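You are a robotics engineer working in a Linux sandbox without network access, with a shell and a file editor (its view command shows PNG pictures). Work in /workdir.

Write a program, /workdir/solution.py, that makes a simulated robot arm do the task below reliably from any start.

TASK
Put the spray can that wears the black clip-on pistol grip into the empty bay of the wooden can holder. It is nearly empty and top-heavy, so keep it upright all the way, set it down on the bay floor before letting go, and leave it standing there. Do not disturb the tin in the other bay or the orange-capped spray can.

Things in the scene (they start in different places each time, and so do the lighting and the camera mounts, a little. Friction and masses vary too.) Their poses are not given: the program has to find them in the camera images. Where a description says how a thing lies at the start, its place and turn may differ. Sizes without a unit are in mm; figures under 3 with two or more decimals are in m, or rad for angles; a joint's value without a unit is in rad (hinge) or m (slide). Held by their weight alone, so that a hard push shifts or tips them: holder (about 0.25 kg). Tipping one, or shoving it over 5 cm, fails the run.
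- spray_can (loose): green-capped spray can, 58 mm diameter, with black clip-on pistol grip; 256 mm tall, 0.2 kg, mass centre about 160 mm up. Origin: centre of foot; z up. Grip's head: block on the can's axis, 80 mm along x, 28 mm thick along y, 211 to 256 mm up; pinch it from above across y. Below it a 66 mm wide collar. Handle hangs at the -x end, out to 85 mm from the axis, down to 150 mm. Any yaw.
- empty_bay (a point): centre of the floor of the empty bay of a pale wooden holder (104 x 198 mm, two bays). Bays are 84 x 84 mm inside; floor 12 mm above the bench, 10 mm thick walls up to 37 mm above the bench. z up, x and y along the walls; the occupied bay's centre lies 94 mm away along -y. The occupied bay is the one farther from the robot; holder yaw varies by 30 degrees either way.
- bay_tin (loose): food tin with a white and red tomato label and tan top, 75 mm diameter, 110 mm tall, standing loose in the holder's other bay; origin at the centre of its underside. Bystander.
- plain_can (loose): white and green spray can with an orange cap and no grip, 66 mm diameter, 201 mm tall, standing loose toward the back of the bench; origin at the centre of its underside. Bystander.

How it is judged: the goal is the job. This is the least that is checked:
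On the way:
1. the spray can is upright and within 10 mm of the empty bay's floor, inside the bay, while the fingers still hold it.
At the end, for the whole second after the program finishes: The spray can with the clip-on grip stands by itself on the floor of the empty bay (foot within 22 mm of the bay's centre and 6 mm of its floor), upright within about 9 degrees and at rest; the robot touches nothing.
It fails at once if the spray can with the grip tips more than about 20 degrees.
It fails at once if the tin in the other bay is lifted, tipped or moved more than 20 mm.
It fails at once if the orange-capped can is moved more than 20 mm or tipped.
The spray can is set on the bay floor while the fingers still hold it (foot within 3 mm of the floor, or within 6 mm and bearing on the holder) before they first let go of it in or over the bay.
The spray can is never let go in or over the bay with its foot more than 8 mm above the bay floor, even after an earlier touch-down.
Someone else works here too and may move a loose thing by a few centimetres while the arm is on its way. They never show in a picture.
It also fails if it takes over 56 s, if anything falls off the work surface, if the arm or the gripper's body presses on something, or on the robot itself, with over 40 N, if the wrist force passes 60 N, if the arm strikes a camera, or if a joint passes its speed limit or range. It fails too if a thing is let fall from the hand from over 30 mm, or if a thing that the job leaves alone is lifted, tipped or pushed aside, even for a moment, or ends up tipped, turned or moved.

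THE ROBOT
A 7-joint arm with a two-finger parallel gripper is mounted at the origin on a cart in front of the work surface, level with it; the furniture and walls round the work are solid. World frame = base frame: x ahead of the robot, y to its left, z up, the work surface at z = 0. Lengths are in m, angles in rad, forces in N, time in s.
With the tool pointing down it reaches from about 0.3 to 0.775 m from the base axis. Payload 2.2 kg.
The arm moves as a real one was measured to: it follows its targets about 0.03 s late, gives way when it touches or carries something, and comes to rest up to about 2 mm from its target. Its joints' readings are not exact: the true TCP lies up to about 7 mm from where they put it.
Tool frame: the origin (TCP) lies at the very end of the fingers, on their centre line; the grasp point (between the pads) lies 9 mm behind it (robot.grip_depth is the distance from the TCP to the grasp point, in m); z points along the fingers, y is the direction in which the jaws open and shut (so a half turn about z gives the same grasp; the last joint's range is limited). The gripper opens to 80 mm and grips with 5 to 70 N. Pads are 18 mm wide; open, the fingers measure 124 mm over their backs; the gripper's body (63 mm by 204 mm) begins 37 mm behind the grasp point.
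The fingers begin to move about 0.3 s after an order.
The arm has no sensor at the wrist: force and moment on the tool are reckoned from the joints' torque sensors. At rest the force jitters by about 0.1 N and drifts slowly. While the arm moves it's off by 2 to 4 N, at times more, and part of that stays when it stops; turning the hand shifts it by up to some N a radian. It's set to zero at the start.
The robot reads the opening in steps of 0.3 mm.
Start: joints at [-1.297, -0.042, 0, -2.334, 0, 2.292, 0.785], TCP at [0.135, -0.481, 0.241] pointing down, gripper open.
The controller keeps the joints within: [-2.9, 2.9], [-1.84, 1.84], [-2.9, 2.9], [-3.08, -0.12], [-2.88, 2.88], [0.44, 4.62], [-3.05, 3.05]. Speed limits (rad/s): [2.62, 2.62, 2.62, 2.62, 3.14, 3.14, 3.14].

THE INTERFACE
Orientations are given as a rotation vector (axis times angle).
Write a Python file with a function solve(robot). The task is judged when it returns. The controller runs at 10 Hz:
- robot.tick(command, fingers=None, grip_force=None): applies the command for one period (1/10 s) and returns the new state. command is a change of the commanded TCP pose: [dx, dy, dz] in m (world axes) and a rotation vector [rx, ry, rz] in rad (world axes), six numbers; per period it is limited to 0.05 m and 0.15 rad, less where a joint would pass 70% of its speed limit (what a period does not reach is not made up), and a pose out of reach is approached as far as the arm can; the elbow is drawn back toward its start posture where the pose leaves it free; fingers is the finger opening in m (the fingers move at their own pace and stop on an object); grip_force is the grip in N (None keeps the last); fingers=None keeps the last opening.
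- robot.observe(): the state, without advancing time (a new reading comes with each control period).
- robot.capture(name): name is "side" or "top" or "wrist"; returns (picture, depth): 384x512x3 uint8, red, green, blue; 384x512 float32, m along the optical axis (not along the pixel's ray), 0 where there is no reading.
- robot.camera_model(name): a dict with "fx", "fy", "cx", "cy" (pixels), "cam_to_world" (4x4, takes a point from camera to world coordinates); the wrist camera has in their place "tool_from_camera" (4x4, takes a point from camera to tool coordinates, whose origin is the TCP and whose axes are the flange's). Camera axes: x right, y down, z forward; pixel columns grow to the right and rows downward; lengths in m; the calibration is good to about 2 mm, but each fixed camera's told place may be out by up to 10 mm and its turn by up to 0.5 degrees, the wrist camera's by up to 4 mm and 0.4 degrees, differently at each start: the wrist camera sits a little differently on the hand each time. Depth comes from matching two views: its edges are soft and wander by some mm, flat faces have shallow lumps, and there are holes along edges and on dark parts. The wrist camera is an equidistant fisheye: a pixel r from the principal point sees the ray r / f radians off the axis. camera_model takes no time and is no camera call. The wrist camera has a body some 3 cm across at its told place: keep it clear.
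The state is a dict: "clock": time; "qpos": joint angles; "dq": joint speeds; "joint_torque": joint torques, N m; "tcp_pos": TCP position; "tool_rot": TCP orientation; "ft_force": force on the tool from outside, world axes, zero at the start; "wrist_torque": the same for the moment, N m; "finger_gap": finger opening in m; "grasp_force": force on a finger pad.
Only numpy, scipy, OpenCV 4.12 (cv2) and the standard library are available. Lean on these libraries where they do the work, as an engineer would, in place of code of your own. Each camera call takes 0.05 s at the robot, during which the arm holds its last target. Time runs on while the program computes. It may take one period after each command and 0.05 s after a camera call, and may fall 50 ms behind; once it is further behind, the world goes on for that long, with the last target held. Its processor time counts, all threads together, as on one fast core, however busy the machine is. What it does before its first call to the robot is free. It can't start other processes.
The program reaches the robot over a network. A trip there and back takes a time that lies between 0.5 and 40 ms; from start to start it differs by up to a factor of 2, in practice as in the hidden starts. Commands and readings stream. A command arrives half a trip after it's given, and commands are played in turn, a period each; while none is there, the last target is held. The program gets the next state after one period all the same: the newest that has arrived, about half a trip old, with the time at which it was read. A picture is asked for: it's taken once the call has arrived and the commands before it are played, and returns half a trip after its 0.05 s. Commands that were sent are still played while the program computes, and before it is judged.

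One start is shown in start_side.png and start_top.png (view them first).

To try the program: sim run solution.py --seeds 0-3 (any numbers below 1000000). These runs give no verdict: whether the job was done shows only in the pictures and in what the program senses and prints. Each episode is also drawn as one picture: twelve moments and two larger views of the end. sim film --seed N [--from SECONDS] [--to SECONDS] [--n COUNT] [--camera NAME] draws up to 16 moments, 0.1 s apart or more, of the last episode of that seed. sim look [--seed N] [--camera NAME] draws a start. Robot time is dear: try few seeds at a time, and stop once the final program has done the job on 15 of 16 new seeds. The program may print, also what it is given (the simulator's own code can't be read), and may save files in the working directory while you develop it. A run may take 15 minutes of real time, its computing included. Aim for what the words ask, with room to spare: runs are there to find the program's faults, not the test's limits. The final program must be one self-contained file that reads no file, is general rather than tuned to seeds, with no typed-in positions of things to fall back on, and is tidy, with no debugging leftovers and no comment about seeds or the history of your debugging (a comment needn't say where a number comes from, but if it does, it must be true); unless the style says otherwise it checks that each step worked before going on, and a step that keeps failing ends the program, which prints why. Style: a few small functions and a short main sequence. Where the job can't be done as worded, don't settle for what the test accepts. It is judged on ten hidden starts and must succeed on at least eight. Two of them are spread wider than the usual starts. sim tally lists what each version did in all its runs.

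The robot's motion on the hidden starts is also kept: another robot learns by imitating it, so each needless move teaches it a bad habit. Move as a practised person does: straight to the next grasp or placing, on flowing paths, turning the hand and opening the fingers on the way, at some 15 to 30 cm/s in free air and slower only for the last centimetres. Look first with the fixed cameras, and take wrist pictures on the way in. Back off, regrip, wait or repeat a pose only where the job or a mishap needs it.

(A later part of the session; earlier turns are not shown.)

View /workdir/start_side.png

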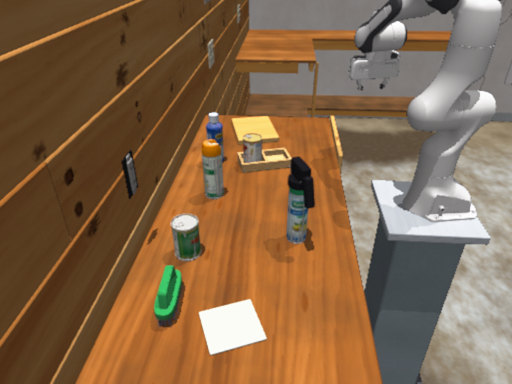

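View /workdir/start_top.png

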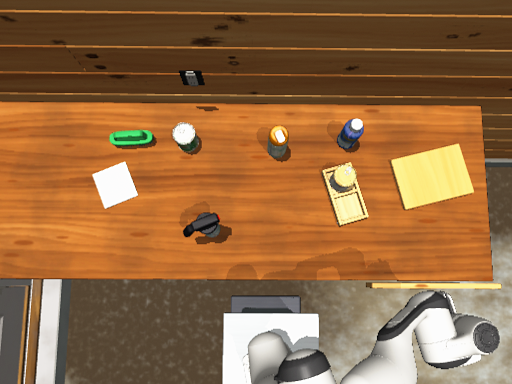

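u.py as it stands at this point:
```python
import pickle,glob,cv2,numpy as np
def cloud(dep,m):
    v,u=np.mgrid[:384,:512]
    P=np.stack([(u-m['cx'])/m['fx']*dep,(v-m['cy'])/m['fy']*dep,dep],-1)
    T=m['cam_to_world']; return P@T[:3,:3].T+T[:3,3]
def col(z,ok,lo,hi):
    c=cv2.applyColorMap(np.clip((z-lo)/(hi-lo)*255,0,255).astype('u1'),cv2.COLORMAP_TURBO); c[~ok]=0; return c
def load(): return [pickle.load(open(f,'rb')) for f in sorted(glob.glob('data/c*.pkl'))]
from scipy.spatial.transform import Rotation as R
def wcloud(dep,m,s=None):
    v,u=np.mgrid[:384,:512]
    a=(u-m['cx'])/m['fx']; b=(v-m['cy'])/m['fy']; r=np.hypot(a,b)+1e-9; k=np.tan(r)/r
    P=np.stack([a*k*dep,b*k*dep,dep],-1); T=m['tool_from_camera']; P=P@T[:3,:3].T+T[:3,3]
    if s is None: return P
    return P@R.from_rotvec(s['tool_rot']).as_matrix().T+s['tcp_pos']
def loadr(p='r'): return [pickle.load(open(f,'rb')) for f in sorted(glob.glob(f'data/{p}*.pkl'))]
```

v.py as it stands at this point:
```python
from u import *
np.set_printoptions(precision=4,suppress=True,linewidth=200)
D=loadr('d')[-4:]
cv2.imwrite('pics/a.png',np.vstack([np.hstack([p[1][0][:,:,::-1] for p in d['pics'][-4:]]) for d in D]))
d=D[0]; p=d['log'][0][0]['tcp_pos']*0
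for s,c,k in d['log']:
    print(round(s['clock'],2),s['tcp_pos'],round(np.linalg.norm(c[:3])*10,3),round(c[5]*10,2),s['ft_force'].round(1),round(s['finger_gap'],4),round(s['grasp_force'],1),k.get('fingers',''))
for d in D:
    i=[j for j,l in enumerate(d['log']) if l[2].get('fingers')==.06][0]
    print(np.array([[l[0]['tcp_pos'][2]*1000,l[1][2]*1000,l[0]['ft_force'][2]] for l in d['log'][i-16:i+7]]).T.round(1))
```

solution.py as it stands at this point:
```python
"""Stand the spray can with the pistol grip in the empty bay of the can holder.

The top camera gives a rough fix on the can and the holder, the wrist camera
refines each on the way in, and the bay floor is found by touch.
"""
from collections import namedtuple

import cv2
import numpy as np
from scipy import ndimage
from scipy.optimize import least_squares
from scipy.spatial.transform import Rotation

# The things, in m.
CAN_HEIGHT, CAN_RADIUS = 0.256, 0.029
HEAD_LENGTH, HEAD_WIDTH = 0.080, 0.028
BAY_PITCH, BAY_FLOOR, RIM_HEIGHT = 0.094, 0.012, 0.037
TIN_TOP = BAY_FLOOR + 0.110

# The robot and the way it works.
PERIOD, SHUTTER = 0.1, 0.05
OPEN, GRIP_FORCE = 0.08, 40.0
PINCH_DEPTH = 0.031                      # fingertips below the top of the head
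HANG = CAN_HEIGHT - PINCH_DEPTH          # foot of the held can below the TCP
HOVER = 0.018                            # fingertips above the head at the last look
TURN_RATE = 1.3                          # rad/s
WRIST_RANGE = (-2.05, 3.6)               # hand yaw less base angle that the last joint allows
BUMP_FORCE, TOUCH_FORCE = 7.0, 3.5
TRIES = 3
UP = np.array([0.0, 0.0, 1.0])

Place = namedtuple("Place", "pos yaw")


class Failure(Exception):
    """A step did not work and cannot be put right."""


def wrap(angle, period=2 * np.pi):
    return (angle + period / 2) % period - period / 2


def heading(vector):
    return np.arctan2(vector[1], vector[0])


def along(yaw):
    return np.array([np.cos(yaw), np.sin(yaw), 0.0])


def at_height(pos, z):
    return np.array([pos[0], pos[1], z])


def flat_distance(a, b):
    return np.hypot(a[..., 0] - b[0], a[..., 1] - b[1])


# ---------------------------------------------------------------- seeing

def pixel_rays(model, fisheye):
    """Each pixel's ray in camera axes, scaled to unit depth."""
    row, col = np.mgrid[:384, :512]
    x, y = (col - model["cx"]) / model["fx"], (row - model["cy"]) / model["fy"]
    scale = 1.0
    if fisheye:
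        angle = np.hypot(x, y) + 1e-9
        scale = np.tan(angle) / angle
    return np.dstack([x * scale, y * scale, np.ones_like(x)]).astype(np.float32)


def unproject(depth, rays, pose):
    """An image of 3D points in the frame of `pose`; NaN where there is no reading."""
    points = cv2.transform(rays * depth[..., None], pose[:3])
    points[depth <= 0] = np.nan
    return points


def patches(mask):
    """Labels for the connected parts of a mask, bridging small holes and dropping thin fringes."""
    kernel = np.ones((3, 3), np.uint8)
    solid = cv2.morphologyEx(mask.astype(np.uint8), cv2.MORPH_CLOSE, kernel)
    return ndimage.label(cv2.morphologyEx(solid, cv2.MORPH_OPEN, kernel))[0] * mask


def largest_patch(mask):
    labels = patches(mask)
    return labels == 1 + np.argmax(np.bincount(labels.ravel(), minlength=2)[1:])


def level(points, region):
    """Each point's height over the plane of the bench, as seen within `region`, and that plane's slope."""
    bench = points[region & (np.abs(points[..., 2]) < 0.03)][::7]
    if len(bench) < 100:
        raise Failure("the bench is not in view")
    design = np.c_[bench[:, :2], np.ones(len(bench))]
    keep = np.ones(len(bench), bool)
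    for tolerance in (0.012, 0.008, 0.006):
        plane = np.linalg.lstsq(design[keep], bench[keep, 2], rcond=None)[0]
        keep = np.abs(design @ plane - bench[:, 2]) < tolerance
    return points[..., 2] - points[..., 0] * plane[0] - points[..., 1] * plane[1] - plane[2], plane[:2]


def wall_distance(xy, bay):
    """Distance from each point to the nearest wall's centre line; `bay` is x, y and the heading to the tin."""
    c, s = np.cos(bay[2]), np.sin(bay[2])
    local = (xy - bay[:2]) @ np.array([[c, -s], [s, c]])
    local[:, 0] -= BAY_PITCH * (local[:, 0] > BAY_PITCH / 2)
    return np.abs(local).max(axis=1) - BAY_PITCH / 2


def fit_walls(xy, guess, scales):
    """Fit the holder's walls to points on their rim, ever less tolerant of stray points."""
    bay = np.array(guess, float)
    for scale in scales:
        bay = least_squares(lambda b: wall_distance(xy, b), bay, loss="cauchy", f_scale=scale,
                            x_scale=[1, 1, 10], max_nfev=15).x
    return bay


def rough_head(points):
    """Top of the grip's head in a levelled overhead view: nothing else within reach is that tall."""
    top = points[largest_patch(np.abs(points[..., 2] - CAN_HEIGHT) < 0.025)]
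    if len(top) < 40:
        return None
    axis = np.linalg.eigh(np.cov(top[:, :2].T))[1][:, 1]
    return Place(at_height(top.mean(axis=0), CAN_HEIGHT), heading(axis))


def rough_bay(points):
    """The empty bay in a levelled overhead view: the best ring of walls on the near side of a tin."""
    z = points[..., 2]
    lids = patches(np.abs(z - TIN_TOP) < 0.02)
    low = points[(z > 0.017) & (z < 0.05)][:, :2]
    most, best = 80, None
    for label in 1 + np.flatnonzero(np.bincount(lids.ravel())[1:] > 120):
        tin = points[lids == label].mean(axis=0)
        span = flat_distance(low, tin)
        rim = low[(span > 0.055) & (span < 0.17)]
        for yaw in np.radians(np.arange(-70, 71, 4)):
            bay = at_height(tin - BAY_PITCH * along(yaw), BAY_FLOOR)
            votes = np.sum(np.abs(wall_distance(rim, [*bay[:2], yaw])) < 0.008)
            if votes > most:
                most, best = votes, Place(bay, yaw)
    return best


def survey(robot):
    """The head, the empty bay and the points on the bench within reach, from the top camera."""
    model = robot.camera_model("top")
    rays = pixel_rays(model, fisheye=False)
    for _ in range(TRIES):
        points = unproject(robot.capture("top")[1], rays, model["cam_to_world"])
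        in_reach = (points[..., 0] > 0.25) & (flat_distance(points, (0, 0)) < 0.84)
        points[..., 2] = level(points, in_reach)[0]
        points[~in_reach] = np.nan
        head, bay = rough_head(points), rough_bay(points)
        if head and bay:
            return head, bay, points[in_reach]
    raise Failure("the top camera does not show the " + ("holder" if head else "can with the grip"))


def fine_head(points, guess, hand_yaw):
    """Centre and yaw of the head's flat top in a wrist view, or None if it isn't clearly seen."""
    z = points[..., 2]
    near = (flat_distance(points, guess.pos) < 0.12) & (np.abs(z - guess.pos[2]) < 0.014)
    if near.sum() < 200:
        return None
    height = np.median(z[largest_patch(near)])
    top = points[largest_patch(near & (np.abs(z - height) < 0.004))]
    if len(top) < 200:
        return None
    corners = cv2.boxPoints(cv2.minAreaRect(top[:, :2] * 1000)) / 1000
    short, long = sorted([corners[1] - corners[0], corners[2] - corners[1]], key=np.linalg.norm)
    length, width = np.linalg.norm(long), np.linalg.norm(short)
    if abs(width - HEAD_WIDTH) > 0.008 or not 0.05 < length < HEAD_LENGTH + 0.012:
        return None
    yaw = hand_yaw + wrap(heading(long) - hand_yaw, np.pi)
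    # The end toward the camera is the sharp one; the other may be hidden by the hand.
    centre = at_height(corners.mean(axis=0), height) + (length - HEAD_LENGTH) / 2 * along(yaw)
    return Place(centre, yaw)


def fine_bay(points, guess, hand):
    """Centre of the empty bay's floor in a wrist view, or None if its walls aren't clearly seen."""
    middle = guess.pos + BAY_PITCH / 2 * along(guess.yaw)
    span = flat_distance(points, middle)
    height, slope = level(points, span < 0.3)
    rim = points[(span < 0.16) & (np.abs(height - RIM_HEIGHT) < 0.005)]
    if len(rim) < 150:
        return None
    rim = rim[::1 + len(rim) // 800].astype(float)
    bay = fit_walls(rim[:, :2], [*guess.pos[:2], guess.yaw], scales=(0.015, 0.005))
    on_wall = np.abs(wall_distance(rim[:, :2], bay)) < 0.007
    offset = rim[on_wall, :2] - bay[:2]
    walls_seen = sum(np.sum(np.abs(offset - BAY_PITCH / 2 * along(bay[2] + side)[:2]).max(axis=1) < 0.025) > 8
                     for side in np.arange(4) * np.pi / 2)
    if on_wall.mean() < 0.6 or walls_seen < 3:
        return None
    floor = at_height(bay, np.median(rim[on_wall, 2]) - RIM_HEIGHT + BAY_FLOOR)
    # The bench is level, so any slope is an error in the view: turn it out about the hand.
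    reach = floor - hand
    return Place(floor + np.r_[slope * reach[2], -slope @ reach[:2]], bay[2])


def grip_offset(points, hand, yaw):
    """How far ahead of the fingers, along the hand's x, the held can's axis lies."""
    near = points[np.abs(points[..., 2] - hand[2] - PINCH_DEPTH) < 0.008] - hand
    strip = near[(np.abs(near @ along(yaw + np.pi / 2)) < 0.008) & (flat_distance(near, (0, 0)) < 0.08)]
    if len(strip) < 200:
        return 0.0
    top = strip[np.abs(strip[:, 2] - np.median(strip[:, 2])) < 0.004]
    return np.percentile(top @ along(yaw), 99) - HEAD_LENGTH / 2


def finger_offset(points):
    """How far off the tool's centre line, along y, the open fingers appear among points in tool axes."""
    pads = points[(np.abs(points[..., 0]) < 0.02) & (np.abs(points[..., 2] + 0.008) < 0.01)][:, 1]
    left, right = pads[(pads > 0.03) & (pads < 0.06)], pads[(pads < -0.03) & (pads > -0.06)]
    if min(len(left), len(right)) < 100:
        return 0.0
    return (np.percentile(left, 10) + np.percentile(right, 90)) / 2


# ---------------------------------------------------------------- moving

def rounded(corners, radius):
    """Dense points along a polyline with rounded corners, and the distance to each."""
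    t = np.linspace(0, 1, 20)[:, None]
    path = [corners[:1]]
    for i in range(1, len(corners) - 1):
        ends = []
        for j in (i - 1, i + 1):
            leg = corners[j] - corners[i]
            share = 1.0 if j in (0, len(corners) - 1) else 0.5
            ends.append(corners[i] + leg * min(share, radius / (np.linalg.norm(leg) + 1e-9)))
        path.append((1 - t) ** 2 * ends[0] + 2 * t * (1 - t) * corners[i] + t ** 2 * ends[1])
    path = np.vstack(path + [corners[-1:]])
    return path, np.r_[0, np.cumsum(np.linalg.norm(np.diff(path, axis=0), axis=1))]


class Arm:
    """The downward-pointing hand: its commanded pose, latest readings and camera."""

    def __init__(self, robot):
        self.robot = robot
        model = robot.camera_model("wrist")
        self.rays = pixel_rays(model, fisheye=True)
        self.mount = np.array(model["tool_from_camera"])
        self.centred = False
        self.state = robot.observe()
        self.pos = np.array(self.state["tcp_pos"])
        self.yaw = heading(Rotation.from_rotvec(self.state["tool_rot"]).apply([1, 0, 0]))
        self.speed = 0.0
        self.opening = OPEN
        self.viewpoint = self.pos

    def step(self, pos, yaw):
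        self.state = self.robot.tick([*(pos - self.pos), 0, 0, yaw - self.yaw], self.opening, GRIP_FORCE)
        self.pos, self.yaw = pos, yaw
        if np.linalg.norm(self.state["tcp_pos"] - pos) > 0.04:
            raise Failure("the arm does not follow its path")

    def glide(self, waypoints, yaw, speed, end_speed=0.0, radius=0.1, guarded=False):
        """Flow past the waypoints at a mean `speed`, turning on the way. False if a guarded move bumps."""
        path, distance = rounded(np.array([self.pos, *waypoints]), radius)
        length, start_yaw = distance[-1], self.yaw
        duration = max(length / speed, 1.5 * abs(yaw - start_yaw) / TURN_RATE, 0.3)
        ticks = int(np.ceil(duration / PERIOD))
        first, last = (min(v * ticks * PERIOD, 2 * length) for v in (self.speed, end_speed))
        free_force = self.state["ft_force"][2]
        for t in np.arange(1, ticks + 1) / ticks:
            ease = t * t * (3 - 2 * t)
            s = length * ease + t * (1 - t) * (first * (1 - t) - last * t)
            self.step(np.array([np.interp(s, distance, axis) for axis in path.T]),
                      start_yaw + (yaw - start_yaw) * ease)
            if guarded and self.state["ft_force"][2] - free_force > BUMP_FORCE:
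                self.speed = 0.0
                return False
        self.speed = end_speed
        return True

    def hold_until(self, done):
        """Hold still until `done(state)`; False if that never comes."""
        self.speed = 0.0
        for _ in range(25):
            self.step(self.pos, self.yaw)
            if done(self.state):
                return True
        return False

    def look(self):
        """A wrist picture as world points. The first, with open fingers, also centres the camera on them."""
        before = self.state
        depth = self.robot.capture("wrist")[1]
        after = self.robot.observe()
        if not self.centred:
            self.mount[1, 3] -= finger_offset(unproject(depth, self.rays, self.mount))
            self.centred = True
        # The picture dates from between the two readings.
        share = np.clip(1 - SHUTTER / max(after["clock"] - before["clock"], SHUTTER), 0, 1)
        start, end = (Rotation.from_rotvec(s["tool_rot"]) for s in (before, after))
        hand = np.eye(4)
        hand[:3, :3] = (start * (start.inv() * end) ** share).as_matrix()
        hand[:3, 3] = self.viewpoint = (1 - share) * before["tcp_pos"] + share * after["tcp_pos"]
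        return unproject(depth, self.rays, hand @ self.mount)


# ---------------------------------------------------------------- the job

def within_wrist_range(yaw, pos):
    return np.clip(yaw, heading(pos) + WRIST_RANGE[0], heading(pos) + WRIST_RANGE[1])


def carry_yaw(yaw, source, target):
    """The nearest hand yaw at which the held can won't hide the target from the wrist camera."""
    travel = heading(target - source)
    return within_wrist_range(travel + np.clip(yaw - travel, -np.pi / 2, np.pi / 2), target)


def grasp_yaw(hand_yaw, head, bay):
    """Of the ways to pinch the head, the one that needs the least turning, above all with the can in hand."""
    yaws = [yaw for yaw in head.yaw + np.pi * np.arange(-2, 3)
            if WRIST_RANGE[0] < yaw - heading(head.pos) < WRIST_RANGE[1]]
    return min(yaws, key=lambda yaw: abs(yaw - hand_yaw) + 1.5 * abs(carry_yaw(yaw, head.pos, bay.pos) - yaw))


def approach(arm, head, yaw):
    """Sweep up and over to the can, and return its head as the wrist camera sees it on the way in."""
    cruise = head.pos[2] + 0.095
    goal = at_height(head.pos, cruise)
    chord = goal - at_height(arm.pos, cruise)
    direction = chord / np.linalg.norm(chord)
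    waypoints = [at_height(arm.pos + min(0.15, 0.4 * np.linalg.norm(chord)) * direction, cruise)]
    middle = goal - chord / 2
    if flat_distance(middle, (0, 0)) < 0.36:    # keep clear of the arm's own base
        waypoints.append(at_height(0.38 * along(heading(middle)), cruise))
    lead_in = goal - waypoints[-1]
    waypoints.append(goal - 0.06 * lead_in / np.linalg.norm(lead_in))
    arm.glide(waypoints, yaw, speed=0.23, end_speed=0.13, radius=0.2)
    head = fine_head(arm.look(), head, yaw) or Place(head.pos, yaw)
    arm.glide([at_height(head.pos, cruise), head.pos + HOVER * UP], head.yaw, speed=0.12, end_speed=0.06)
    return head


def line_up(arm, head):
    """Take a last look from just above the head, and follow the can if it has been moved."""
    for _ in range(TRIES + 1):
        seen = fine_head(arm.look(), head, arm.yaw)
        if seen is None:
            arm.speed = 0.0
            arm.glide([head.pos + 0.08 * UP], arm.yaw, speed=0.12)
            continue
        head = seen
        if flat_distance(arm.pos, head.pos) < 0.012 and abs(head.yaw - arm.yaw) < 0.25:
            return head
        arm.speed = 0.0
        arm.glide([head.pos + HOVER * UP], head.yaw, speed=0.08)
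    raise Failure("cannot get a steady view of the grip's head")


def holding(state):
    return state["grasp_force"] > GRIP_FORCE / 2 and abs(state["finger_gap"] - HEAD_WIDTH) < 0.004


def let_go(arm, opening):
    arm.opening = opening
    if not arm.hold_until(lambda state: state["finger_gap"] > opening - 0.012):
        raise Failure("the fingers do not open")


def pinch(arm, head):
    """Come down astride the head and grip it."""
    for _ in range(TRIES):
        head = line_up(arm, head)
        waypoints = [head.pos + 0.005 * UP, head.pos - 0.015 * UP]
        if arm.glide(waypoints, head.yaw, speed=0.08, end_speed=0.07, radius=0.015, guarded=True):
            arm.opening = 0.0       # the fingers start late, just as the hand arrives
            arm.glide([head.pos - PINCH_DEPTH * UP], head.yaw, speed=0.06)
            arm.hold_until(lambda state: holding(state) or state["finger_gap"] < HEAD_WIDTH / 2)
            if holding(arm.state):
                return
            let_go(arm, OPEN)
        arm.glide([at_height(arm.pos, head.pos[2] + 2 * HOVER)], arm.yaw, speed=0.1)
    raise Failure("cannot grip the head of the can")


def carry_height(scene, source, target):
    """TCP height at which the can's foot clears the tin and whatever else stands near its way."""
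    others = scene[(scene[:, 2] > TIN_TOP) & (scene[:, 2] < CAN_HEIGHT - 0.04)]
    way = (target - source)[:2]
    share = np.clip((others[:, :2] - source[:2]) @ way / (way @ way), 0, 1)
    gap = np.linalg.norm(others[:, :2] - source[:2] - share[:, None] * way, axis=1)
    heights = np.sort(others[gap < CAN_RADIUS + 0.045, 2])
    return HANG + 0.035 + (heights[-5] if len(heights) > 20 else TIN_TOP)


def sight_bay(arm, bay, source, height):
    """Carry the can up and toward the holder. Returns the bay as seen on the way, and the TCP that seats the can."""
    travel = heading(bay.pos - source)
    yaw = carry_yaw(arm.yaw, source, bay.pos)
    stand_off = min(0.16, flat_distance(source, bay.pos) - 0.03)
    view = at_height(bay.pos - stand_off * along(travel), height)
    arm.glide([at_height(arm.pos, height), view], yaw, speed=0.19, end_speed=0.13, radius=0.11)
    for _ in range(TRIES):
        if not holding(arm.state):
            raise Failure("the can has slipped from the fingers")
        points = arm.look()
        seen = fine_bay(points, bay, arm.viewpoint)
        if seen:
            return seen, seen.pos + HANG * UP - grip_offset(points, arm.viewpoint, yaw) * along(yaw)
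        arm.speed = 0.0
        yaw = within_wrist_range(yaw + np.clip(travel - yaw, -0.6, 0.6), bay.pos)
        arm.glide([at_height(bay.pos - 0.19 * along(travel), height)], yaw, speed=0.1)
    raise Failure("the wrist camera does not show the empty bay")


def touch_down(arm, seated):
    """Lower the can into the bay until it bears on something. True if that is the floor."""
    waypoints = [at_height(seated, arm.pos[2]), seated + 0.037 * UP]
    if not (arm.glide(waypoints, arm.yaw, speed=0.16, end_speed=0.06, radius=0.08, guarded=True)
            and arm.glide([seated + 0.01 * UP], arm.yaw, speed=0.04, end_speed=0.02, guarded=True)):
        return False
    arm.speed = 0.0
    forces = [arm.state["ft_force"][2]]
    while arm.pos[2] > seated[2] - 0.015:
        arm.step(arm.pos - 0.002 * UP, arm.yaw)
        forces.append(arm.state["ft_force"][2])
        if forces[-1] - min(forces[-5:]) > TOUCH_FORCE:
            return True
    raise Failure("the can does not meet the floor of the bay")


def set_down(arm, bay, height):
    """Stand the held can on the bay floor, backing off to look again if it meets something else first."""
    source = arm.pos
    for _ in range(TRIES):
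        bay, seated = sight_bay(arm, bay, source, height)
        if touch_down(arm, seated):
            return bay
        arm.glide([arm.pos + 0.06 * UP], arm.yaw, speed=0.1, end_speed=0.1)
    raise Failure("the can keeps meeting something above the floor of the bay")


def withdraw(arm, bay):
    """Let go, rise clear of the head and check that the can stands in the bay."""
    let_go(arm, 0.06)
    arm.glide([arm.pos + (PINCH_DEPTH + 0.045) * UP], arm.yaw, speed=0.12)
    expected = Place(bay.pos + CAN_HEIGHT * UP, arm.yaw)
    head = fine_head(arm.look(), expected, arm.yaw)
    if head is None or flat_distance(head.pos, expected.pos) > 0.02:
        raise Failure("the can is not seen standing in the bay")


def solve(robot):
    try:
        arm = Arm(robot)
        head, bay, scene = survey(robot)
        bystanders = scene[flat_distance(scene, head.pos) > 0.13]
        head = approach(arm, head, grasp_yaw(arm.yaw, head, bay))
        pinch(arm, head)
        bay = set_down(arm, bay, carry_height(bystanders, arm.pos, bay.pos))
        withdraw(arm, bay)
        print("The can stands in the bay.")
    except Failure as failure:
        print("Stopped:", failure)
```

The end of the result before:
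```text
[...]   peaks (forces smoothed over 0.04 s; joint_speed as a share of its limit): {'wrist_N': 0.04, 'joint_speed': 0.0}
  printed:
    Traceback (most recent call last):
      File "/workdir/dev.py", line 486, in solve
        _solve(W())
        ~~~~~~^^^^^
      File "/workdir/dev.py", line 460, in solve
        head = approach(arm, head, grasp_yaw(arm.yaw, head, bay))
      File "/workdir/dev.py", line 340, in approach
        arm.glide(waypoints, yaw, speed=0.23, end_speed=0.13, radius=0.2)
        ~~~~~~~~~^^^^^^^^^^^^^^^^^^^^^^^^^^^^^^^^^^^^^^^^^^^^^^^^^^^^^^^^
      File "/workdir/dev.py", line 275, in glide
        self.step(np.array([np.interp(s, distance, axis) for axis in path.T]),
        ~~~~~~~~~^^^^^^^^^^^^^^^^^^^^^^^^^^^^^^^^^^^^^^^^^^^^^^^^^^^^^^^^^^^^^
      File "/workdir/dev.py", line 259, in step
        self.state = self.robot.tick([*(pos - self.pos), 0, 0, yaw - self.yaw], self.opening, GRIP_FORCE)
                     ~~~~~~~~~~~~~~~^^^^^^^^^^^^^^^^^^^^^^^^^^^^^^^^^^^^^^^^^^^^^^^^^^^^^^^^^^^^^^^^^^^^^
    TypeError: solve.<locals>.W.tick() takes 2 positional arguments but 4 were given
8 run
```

```bash
cd /workdir; python - <<'E'
s=open('solution.py').read()
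s=s.replace("""        self.state = self.robot.tick([*(pos - self.pos), 0, 0, yaw - self.yaw], self.opening, GRIP_FORCE)""","""        command = [*(pos - self.pos), 0, 0, yaw - self.yaw]
        self.state = self.robot.tick(command, fingers=self.opening, grip_force=GRIP_FORCE)""")
open('solution.py','w').write(s)
E
cat solution.py tail.py > dev.py; sim run dev.py --seeds 4-9 | grep -v -e rough_ -e drawn | head -120
```

```text
seed 4: ran (13.37 s)
  peaks (forces smoothed over 0.04 s; joint_speed as a share of its limit): {'wrist_N': 3.66, 'joint_speed': 0.32}
  printed:
    fine_head 2.54 z 0.3502 [ 0.5729 -0.1051  0.2561 -0.8075]
    fine_head 3.62 z 0.2733 [ 0.5743 -0.1049  0.2562 -0.7968]
    carry_height 5.02 z 0.2246 0.3866219
    fine_bay 6.8 z 0.3856 [ 0.4449  0.204   0.0112 -0.4178]
    grip_offset 6.8 z 0.3856 -0.0007884935714020172
    touch_down 9.6 z 0.236 True
    fine_head 10.97 z 0.3111 [0.4433 0.2055 0.267  0.4234]
    The can stands in the bay.
    head-bay [ -1.6   1.5 255.8] seat z 0.2362
    fine_bay 12.06 z 0.3599 [ 0.4448  0.2064  0.0115 -0.428 ]
    fine_head 12.06 z 0.3599 [0.4419 0.2075 0.2663 0.4141]
    ERR mm [ -1.4  -0.8 255.5] [ -2.9   1.1 254.8]
seed 5: ran (14.57 s)
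  peaks (forces smoothed over 0.04 s; joint_speed as a share of its limit): {'wrist_N': 4.33, 'joint_speed': 0.19}
  printed:
    fine_head 3.44 z 0.3498 [ 0.5702  0.1664  0.2559 -0.5788]
    fine_head 4.52 z 0.2731 [ 0.571   0.1665  0.2567 -0.575 ]
    carry_height 5.92 z 0.2252 0.382
    fine_bay 8.0 z 0.3809 [ 0.4664 -0.2352  0.0098 -0.2245]
    grip_offset 8.0 z 0.3809 -0.0009274248292121534
    touch_down 10.8 z 0.2367 True
    fine_head 12.18 z 0.3118 [ 0.466  -0.2344  0.2678 -0.5585]
    The can stands in the bay.
    head-bay [ -0.4   0.8 258. ] seat z 0.2348
    fine_bay 13.27 z 0.3604 [ 0.4666 -0.2348  0.011  -0.2215]
    fine_head 13.27 z 0.3604 [ 0.4657 -0.2332  0.2668 -0.5839]
    ERR mm [ -0.6   0.4 256.8] [ -1.    1.6 255.8]
seed 6: ran (13.63 s, 0.05 s of it while the program computed)
  peaks (forces smoothed over 0.04 s; joint_speed as a share of its limit): {'wrist_N': 3.96, 'joint_speed': 0.22}
  printed:
    fine_head 2.05 z 0.3499 [ 0.5458 -0.2608  0.2614 -0.0269]
    fine_head 3.03 z 0.278 [ 0.5462 -0.2605  0.2616 -0.0248]
    carry_height 4.43 z 0.2298 0.39233637
    fine_bay 7.01 z 0.391 [ 0.5004  0.2467  0.015  -0.1261]
    grip_offset 7.01 z 0.391 -0.0004362654809760627
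    touch_down 9.81 z 0.2415 True
    fine_head 11.19 z 0.317 [0.5016 0.2456 0.273  0.0913]
    The can stands in the bay.
    head-bay [  1.2  -1.1 258.1] seat z 0.24
    fine_bay 12.28 z 0.3655 [ 0.5006  0.2489  0.0167 -0.1244]
    fine_head 12.28 z 0.3655 [0.5001 0.2465 0.2719 0.076 ]
    ERR mm [  0.9  -3.3 256.3] [ -0.5  -2.5 255.1]
seed 7: ran (14.42 s)
  peaks (forces smoothed over 0.04 s; joint_speed as a share of its limit): {'wrist_N': 5.68, 'joint_speed': 0.21}
  printed:
    fine_head 3.16 z 0.3506 [ 0.4294  0.1613  0.2577 -0.5361]
    fine_head 4.24 z 0.275 [ 0.4305  0.1626  0.2586 -0.5299]
    carry_height 5.64 z 0.2282 0.382
    fine_bay 7.83 z 0.3806 [ 0.3735 -0.2749  0.0119 -0.2733]
    grip_offset 7.83 z 0.3806 -0.00076556286609758
    touch_down 10.63 z 0.2403 True
    fine_head 12.02 z 0.3138 [ 0.373  -0.2749  0.2699 -0.5147]
    The can stands in the bay.
    head-bay [ -0.5   0.1 258. ] seat z 0.2369
    fine_bay 13.11 z 0.3624 [ 0.3733 -0.2757  0.0127 -0.2827]
    fine_head 13.11 z 0.3624 [ 0.3734 -0.2732  0.2693 -0.5365]
    ERR mm [ -0.3   0.9 257.2] [  0.2   2.5 256.6]
seed 8: ran (14.2 s)
  peaks (forces smoothed over 0.04 s; joint_speed as a share of its limit): {'wrist_N': 9.36, 'joint_speed': 0.31}
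  printed:
    fine_head 2.55 z 0.3503 [ 0.4217 -0.2522  0.2589  0.8561]
    fine_head 3.53 z 0.2758 [ 0.422  -0.2509  0.2594  0.8664]
    carry_height 4.93 z 0.2278 0.382
    fine_bay 7.62 z 0.3803 [0.4608 0.2833 0.0132 0.2876]
    grip_offset 7.62 z 0.3803 -0.0005691413700528447
    touch_down 10.42 z 0.2402 True
    fine_head 11.8 z 0.3131 [0.4594 0.2801 0.2708 0.8665]
    The can stands in the bay.
    head-bay [ -1.3  -3.1 257.6] seat z 0.2382
    fine_bay 12.88 z 0.3625 [0.4584 0.2856 0.0139 0.28  ]
    fine_head 12.88 z 0.3625 [0.4587 0.2818 0.2708 0.8558]
    ERR mm [  1.   -5.5 256.8] [  0.3  -3.8 256.9]
seed 9: ran (14.37 s)
  peaks (forces smoothed over 0.04 s; joint_speed as a share of its limit): {'wrist_N': 6.19, 'joint_speed': 0.26}
  printed:
    fine_head 3.64 z 0.35 [ 0.5071  0.2419  0.2598 -0.4306]
    fine_head 4.62 z 0.277 [ 0.5075  0.2429  0.2602 -0.4493]
    carry_height 6.02 z 0.2286 0.382
    fine_bay 7.69 z 0.3801 [ 0.6302 -0.0669  0.0169  0.2726]
    grip_offset 7.69 z 0.3801 -0.0012593996913233887
    touch_down 10.59 z 0.2414 True
    fine_head 11.97 z 0.3149 [ 0.6304 -0.0654  0.2726 -0.4321]
    The can stands in the bay.
    head-bay [  0.2   1.5 255.7] seat z 0.2419
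    fine_bay 13.06 z 0.3635 None
    fine_head 13.06 z 0.3635 [ 0.6308 -0.063   0.2721 -0.473 ]
6 run
```

```bash
cd /workdir; cat > inj_a.py <<'E'

_fb=fine_bay; _n=[0]
def fine_bay(*a):
    r=_fb(*a); _n[0]+=1
    return Place(r.pos+[0,.022,0],r.yaw) if _n[0]==1 else r
E
for k in b c; do cat > inj_$k.py <<E

_lu=line_up; _n=[0]
def line_up(arm,head):
    r=_lu(arm,head); _n[0]+=1
    if _n[0]>1: return r
    r=Place(r.pos+$([ $k = b ] && echo '.022*along(r.yaw)' || echo '.033*along(r.yaw+np.pi/2)'),r.yaw)
    arm.glide([r.pos+HOVER*UP],r.yaw,.06); return r
E
done
for k in a b c; do cat solution.py inj_$k.py tail.py > dev_$k.py; done
sim run dev_a.py --seeds 12-12 | grep -v rough_;sim run dev_b.py --seeds 13-13| grep -v rough_; sim run dev_c.py --seeds 14-14| grep -v rough_
```

```text
seed 12: ran (19.51 s, 0.05 s of it while the program computed)
  peaks (forces smoothed over 0.04 s; joint_speed as a share of its limit): {'wrist_N': 7.33, 'joint_speed': 0.23}
  printed:
    fine_head 4.19 z 0.3498 [0.5479 0.3724 0.2625 0.3695]
    fine_head 5.17 z 0.2794 [0.5492 0.374  0.2628 0.3598]
    carry_height 6.57 z 0.2312 0.382
    fine_bay 9.15 z 0.3807 [ 0.5237 -0.1232  0.0188 -0.3313]
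    grip_offset 9.15 z 0.3807 -0.00037911229638890737
    touch_down 10.95 z 0.2669 False
    fine_bay 12.73 z 0.3801 [ 0.5231 -0.1443  0.0187 -0.3245]
    grip_offset 12.73 z 0.3801 -0.0004672066688229601
    touch_down 15.73 z 0.2422 True
    fine_head 17.12 z 0.3166 [ 0.5228 -0.1435  0.2736 -0.0499]
    The can stands in the bay.
    head-bay [ -0.3   0.9 254.9] seat z 0.2437
    fine_bay 18.2 z 0.3655 [ 0.5239 -0.1456  0.019  -0.3298]
    fine_head 18.2 z 0.3655 [ 0.5226 -0.1405  0.2727 -0.082 ]
    ERR mm [ -1.2   2.1 254.6] [ -1.3   5.  253.7]
seed 12 drawn, picture: /workdir/pics/film_35_12.png
1 run
seed 13: ran (19.73 s)
  peaks (forces smoothed over 0.04 s; joint_speed as a share of its limit): {'wrist_N': 4.09, 'joint_speed': 0.4}; upsets: ['spray_can was moved 32 mm at 4.8 s']
  printed:
    fine_head 3.85 z 0.3499 [0.5085 0.3097 0.261  0.0186]
    fine_head 4.83 z 0.2781 [0.5088 0.3102 0.2615 0.0248]
    fine_head 8.71 z 0.2983 [0.4907 0.2914 0.2607 0.8683]
    fine_head 9.78 z 0.2784 [0.4901 0.2917 0.2614 0.8613]
    carry_height 11.18 z 0.2298 0.382
    fine_bay 13.07 z 0.3811 [ 0.4752 -0.098   0.0178 -0.251 ]
    grip_offset 13.07 z 0.3811 -0.00024977493309814164
    touch_down 15.97 z 0.2411 True
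    fine_head 17.34 z 0.3157 [ 0.4762 -0.0988  0.2724 -0.0172]
    The can stands in the bay.
    head-bay [  0.9  -0.8 254.6] seat z 0.2428
    fine_bay 18.43 z 0.3644 [ 0.4749 -0.0981  0.0181 -0.2511]
    fine_head 18.43 z 0.3644 [ 0.4763 -0.0964  0.2723 -0.0104]
    ERR mm [  1.3  -0.7 254.3] [  1.4   1.7 254.1]
seed 13 drawn, picture: /workdir/pics/film_36_13.png
1 run
seed 14: ran (17.1 s)
  peaks (forces smoothed over 0.04 s; joint_speed as a share of its limit): {'wrist_N': 15.5, 'joint_speed': 0.4}
  printed:
    fine_head 3.74 z 0.3502 [ 0.5057  0.2807  0.2597 -1.2887]
    fine_head 4.72 z 0.2769 [ 0.5056  0.2821  0.2602 -1.3081]
    fine_head 6.29 z 0.2983 [ 0.5065  0.2815  0.2596 -1.308 ]
    fine_head 6.87 z 0.2772 [ 0.5057  0.2826  0.2605 -1.31  ]
    carry_height 8.27 z 0.2289 0.382
    fine_bay 10.44 z 0.3809 [ 0.4887 -0.1568  0.0175  0.3515]
    grip_offset 10.44 z 0.3809 -0.0007553327461371287
    touch_down 13.34 z 0.2406 True
    fine_head 14.72 z 0.3156 [ 0.4871 -0.1558  0.2717 -1.2971]
    The can stands in the bay.
    head-bay [ -1.6   1.  254.2] seat z 0.2425
    fine_bay 15.79 z 0.3642 [ 0.4897 -0.1591  0.0188  0.3621]
    fine_head 15.79 z 0.3642 [ 0.4892 -0.1545  0.271  -1.3009]
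    ERR mm [ -2.6   3.3 252.9] [ -0.5   4.6 252.2]
seed 14 drawn, picture: /workdir/pics/film_37_14.png
1 run
```

```bash
cd /workdir; sim film --seed 13 --from 4.4 --to 5.9 --n 16 --camera wrist; cat > v.py <<'E'
from u import *
np.set_printoptions(precision=4,suppress=True,linewidth=200)
d=loadr('d')[-2]
for s,c,k in d['log']:
    if 4<s['clock']<8.8: print(round(s['clock'],2),s['tcp_pos'],s['ft_force'].round(1),round(s['finger_gap'],4),round(s['grasp_force'],1),k.get('fingers',''))
E
python v.py
```

```text
picture: /workdir/pics/part_0_13.png
4.05 [0.4974 0.2703 0.3496] [ 1.9 -2.6  1.4] 0.0801 0.0 0.08
4.15 [0.4993 0.2863 0.3432] [ 1.4 -1.4  0.7] 0.0801 0.0 0.08
4.25 [0.5028 0.2955 0.3332] [ 3.8 -1.   3.9] 0.0801 0.0 0.08
4.35 [0.5058 0.3007 0.3223] [ 3.2 -2.5  2.2] 0.0801 0.0 0.08
4.45 [0.507  0.3054 0.3115] [ 2.9 -2.4  2.4] 0.0801 0.0 0.08
4.55 [0.5074 0.308  0.3005] [2.4 0.1 2.5] 0.0801 0.0 0.08
4.65 [0.5078 0.3086 0.2904] [ 1.6 -0.7  0.9] 0.0801 0.0 0.08
4.75 [0.5082 0.3087 0.2825] [ 1.3 -0.7  0.9] 0.0801 0.0 0.08
4.92 [0.5096 0.3091 0.278 ] [ 1.4 -0.2  0.2] 0.0801 0.0 0.08
5.03 [0.517  0.3091 0.2804] [ 1.  -0.7  1.4] 0.0801 0.0 0.08
5.12 [0.5249 0.3092 0.2793] [ 1.7 -1.4  1.2] 0.0801 0.0 0.08
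5.22 [0.5304 0.3097 0.2779] [ 1.7 -1.3  0.2] 0.0801 0.0 0.08
5.33 [0.5315 0.3099 0.2779] [ 0.5 -0.9  1.9] 0.0801 0.0 0.08
5.42 [0.5305 0.31   0.276 ] [ 1.1 -0.6  2.3] 0.0801 0.0 0.08
5.53 [0.5301 0.3096 0.2695] [ 2.3 -0.6  2.5] 0.0801 0.0 0.08
5.62 [0.5306 0.3095 0.2593] [ 2.9 -1.3  2.8] 0.0801 0.0 0.08
5.72 [0.5308 0.3096 0.2498] [ 3.8 -0.6  1.9] 0.0801 0.0 0.08
5.83 [0.5307 0.3097 0.2429] [ 3.3 -0.7  2. ] 0.0801 0.0 0.0
5.92 [0.5305 0.3097 0.2367] [1.5 0.6 2. ] 0.0801 0.0 0.0
6.03 [0.5307 0.3096 0.2312] [2.2 0.2 1.9] 0.0801 0.0 0.0
6.12 [0.531  0.3097 0.2294] [1.9 0.4 2.3] 0.076 0.1 0.0
6.22 [0.531  0.3097 0.2298] [1.9 0.7 2.5] 0.0667 0.1 0.0
6.33 [0.531  0.3098 0.23  ] [1.9 0.7 2.5] 0.057 0.1 0.0
6.42 [0.531  0.3098 0.2298] [2.  0.7 2.6] 0.0469 0.1 0.0
6.53 [0.531  0.3097 0.2298] [2.3 0.7 2.5] 0.0369 0.1 0.0
6.62 [0.531  0.3097 0.2298] [2.4 0.8 2.3] 0.0268 0.7 0.0
6.72 [0.5309 0.3099 0.2298] [2.1 0.8 2.2] 0.0168 0.3 0.0
6.83 [0.5308 0.31   0.2298] [1.5 0.8 1.3] 0.0077 28.4 0.0
6.92 [0.5308 0.3101 0.2296] [2.5 0.6 2.4] 0.0037 1.7 0.08
7.03 [0.531  0.3098 0.2297] [2.3 0.4 1.9] 0.001 23.1 0.08
7.12 [0.531  0.3098 0.2296] [2.6 0.3 1.7] 0.001 26.0 0.08
7.22 [0.531  0.3099 0.2298] [2.4 0.1 1.9] 0.005 0.0 0.08
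7.33 [0.531  0.3099 0.2299] [2.6 0.1 2. ] 0.0141 0.0 0.08
7.42 [0.531  0.3099 0.2299] [2.6 0.  1.9] 0.0241 0.0 0.08
7.53 [0.531  0.3098 0.2298] [2.7 0.1 2.1] 0.0342 0.0 0.08
7.62 [0.531  0.3099 0.2299] [2.7 0.1 2.1] 0.0439 0.0 0.08
7.72 [0.531  0.3099 0.2299] [2.7 0.1 2.1] 0.0539 0.0 0.08
7.83 [0.531  0.3099 0.2299] [2.7 0.2 2.1] 0.064 0.0 0.08
7.92 [0.531  0.3099 0.2298] [2.6 0.2 2. ] 0.074 0.0 0.08
8.03 [0.5311 0.3099 0.2305] [ 2.7 -0.1  1. ] 0.0794 0.0 0.08
8.12 [0.5317 0.3102 0.2354] [ 2.1 -0.7 -0.3] 0.0801 0.0 0.08
8.22 [0.5318 0.3102 0.2474] [ 3.2 -0.5 -1.6] 0.0801 0.0 0.08
8.32 [0.5315 0.3101 0.2634] [ 3.9  0.3 -0.4] 0.0801 0.0 0.08
8.43 [0.5311 0.31   0.278 ] [ 4.6 -1.4 -0.6] 0.0801 0.0 0.08
8.53 [0.5312 0.31   0.2894] [ 3.2 -1.4  0.1] 0.0801 0.0 0.08
8.62 [0.5312 0.3099 0.2966] [ 2.8 -1.5  0.1] 0.0801 0.0 0.08
```

View /workdir/pics/part_0_13.png

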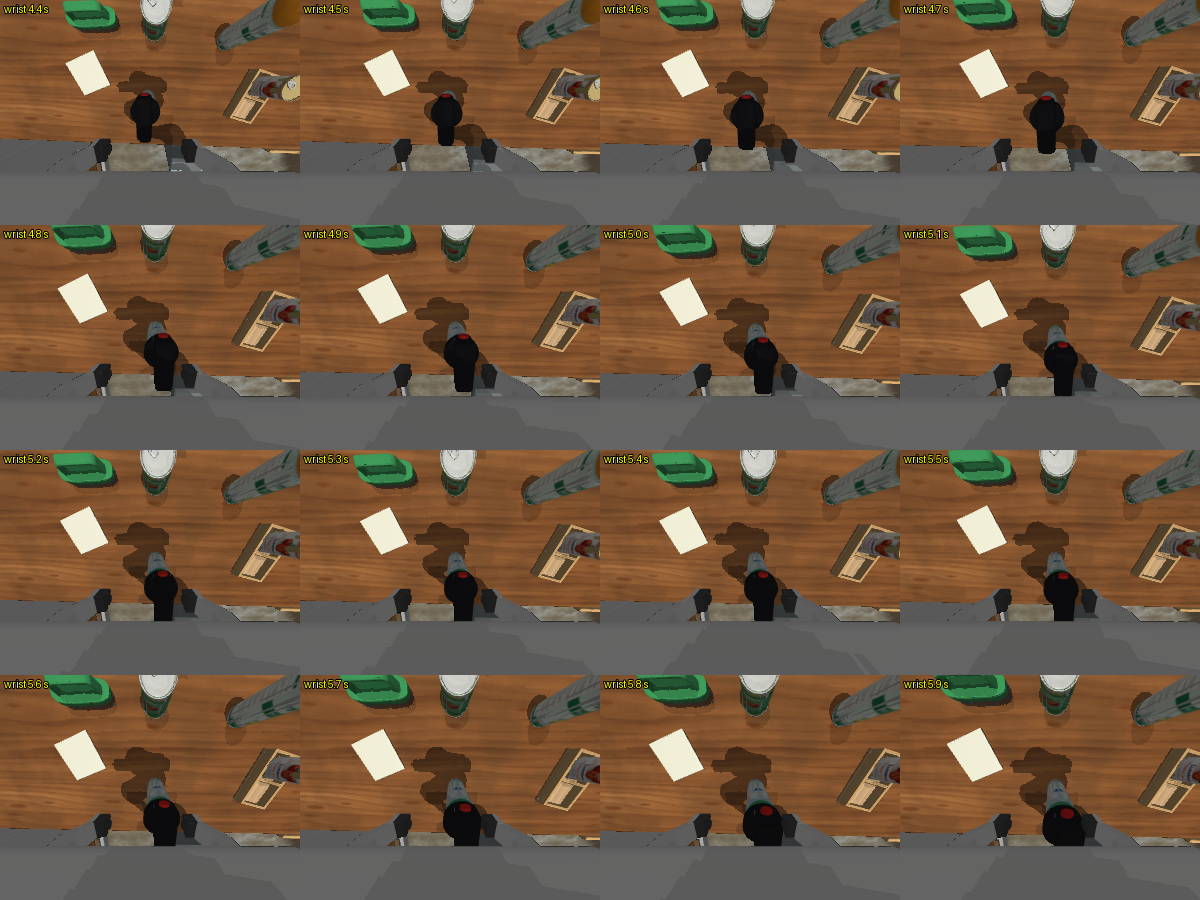

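```bash
cd /workdir; python - <<'E'
s=open('solution.py').read()
i=s.index('def pinch'); j=s.index('def carry_height')
s=s[:i]+'''def straddle(arm, head):
    """Bring the fingertips down either side of the head. Returns it as seen from there, or None after a mishap."""
    waypoints = [head.pos + 0.005 * UP, head.pos - 0.012 * UP]
    if not arm.glide(waypoints, head.yaw, speed=0.075, end_speed=0.06, radius=0.015, guarded=True):
        return None
    head = fine_head(arm.look(), head, arm.yaw)
    if head and flat_distance(arm.pos, head.pos) > 0.006:
        arm.speed = 0.0
        arm.glide([at_height(head.pos, arm.pos[2])], head.yaw, speed=0.07)
    return head


def pinch(arm, head):
    """Come down on the head and grip it."""
    for _ in range(TRIES):
        head = line_up(arm, head)
        between = straddle(arm, head)
        if between:
            arm.opening = 0.0       # the fingers start late, just as the hand arrives
            arm.glide([between.pos - PINCH_DEPTH * UP], between.yaw, speed=0.055)
            arm.hold_until(lambda state: holding(state) or state["finger_gap"] < HEAD_WIDTH / 2)
            if holding(arm.state):
                return
            let_go(arm, OPEN)
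        arm.speed = 0.0
        arm.glide([at_height(arm.pos, head.pos[2] + HOVER)], arm.yaw, speed=0.1)
    raise Failure("cannot grip the head of the can")


'''+s[j:]
s=s.replace('Take a last look from just above','Look from just above').replace('fingertips above the head at the last look','fingertips above the head when lining up')
open('solution.py','w').write(s)
E
cat solution.py tail.py > dev.py; cat solution.py inj_b.py tail.py > dev_b.py
sim run dev.py --seeds 13-13 | grep -v rough_; sim run dev.py --seeds 3-3 | grep -v rough_; sim run dev_b.py --seeds 15-16 | grep -v rough_
```

```text
seed 13: ran (16.24 s, 0.05 s of it while the program computed)
  peaks (forces smoothed over 0.04 s; joint_speed as a share of its limit): {'wrist_N': 3.55, 'joint_speed': 0.22}; upsets: ['spray_can was moved 32 mm at 4.8 s']
  printed:
    fine_head 3.85 z 0.3499 [0.5085 0.3097 0.261  0.0186]
    fine_head 4.83 z 0.2781 [0.5088 0.3102 0.2615 0.0248]
    fine_head 5.31 z 0.248 None
    fine_head 5.78 z 0.2817 [0.4912 0.2838 0.2603 0.0337]
    fine_head 6.27 z 0.2796 [0.4915 0.2836 0.261  0.0302]
    fine_head 6.74 z 0.2471 [0.4914 0.2833 0.2616 0.0243]
    carry_height 7.64 z 0.23 0.382
    fine_bay 9.53 z 0.381 [ 0.4753 -0.0981  0.0179 -0.247 ]
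    grip_offset 9.53 z 0.381 -0.00130085463653129
    touch_down 12.43 z 0.2414 True
    fine_head 13.8 z 0.3158 [ 0.4747 -0.0974  0.2724 -0.0096]
    The can stands in the bay.
    head-bay [ -0.6   0.7 254.4] seat z 0.2429
    fine_bay 14.88 z 0.3644 [ 0.4751 -0.0983  0.018  -0.2509]
    fine_head 14.88 z 0.3644 [ 0.4746 -0.095   0.2722 -0.0212]
    ERR mm [ -0.4   0.9 254.4] [ -0.5   3.3 254.3]
seed 13 drawn, picture: /workdir/pics/film_38_13.png
1 run
seed 3: ran (15.56 s)
  peaks (forces smoothed over 0.04 s; joint_speed as a share of its limit): {'wrist_N': 3.85, 'joint_speed': 0.24}; upsets: ['spray_can was moved 25 mm at 4.4 s']
  printed:
    fine_head 3.67 z 0.3506 [0.3393 0.2999 0.2599 0.0516]
    fine_head 4.77 z 0.2772 [0.3262 0.3207 0.2602 0.0769]
    fine_head 5.26 z 0.2782 [0.3265 0.3208 0.2599 0.0706]
    fine_head 5.85 z 0.2472 [0.3262 0.3211 0.2602 0.0688]
    carry_height 6.85 z 0.2297 0.382
    fine_bay 9.15 z 0.3807 [ 0.4228 -0.1173  0.0156  0.0697]
    grip_offset 9.15 z 0.3807 -0.0006074941901009351
    touch_down 11.75 z 0.2417 True
    fine_head 13.15 z 0.3174 [ 0.4221 -0.1159  0.2714  0.0639]
    The can stands in the bay.
    head-bay [ -0.7   1.3 255.8] seat z 0.2406
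    fine_bay 14.24 z 0.3665 [ 0.423  -0.118   0.0163  0.0799]
    fine_head 14.24 z 0.3665 [ 0.4224 -0.1138  0.2706  0.0648]
    ERR mm [ -0.9   2.1 255.1] [ -0.6   4.2 254.3]
seed 3 drawn, picture: /workdir/pics/film_39_3.png
1 run
seed 15: ran (14.92 s, 0.05 s of it while the program computed)
  peaks (forces smoothed over 0.04 s; joint_speed as a share of its limit): {'wrist_N': 7.19, 'joint_speed': 0.28}
  printed:
    fine_head 2.06 z 0.3508 [ 0.4617 -0.1489  0.2607 -1.042 ]
    fine_head 3.04 z 0.278 [ 0.4629 -0.1485  0.261  -1.0235]
    fine_head 4.03 z 0.2478 None
    fine_head 4.52 z 0.281 [ 0.4627 -0.1489  0.26   -1.025 ]
    fine_head 4.9 z 0.279 [ 0.4633 -0.149   0.2607 -1.0353]
    fine_head 5.39 z 0.247 [ 0.4628 -0.1491  0.2608 -1.0313]
    carry_height 6.29 z 0.2295 0.382
    fine_bay 8.38 z 0.3805 [ 0.4808  0.2569  0.0156 -0.4564]
    grip_offset 8.38 z 0.3805 -0.001066771375623693
    touch_down 11.07 z 0.2419 True
    fine_head 12.46 z 0.3154 [ 0.4802  0.2571  0.2727 -0.0447]
    The can stands in the bay.
    head-bay [ -0.6   0.3 257.1] seat z 0.2406
    fine_bay 13.6 z 0.364 [ 0.4806  0.26    0.0175 -0.4631]
    fine_head 13.6 z 0.364 [ 0.4789  0.2591  0.272  -0.0469]
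    ERR mm [ -0.4  -2.9 255.2] [ -1.7  -0.9 254.5]
seed 16: ran (14.97 s, 0.06 s of it while the program computed)
  peaks (forces smoothed over 0.04 s; joint_speed as a share of its limit): {'wrist_N': 4.82, 'joint_speed': 0.22}; upsets: ['spray_can was moved 20 mm at 4.6 s']
  printed:
    fine_head 3.46 z 0.3499 [ 0.608   0.1454  0.2603 -0.661 ]
    fine_head 4.54 z 0.2775 [ 0.6088  0.147   0.2615 -0.6766]
    fine_head 5.53 z 0.2479 [ 0.6286  0.1425  0.2615 -0.6679]
    carry_height 6.73 z 0.2299 0.382
    fine_bay 8.42 z 0.3811 [ 0.5472 -0.1842  0.0161 -0.155 ]
    grip_offset 8.42 z 0.3811 -0.0012704892702332451
    touch_down 11.12 z 0.2415 True
    fine_head 12.5 z 0.3161 [ 0.5457 -0.183   0.2725 -0.6501]
    The can stands in the bay.
    head-bay [ -1.5   1.2 256.5] seat z 0.2411
    fine_bay 13.59 z 0.3647 [ 0.5465 -0.1844  0.017  -0.1622]
    fine_head 13.59 z 0.3647 [ 0.5464 -0.1812  0.2722 -0.6665]
    ERR mm [ -0.8   1.4 255.5] [ -0.1   3.2 255.2]
seed 15 drawn, picture: /workdir/pics/film_41_15.png
seed 16 drawn, picture: /workdir/pics/film_41_16.png
2 run
```

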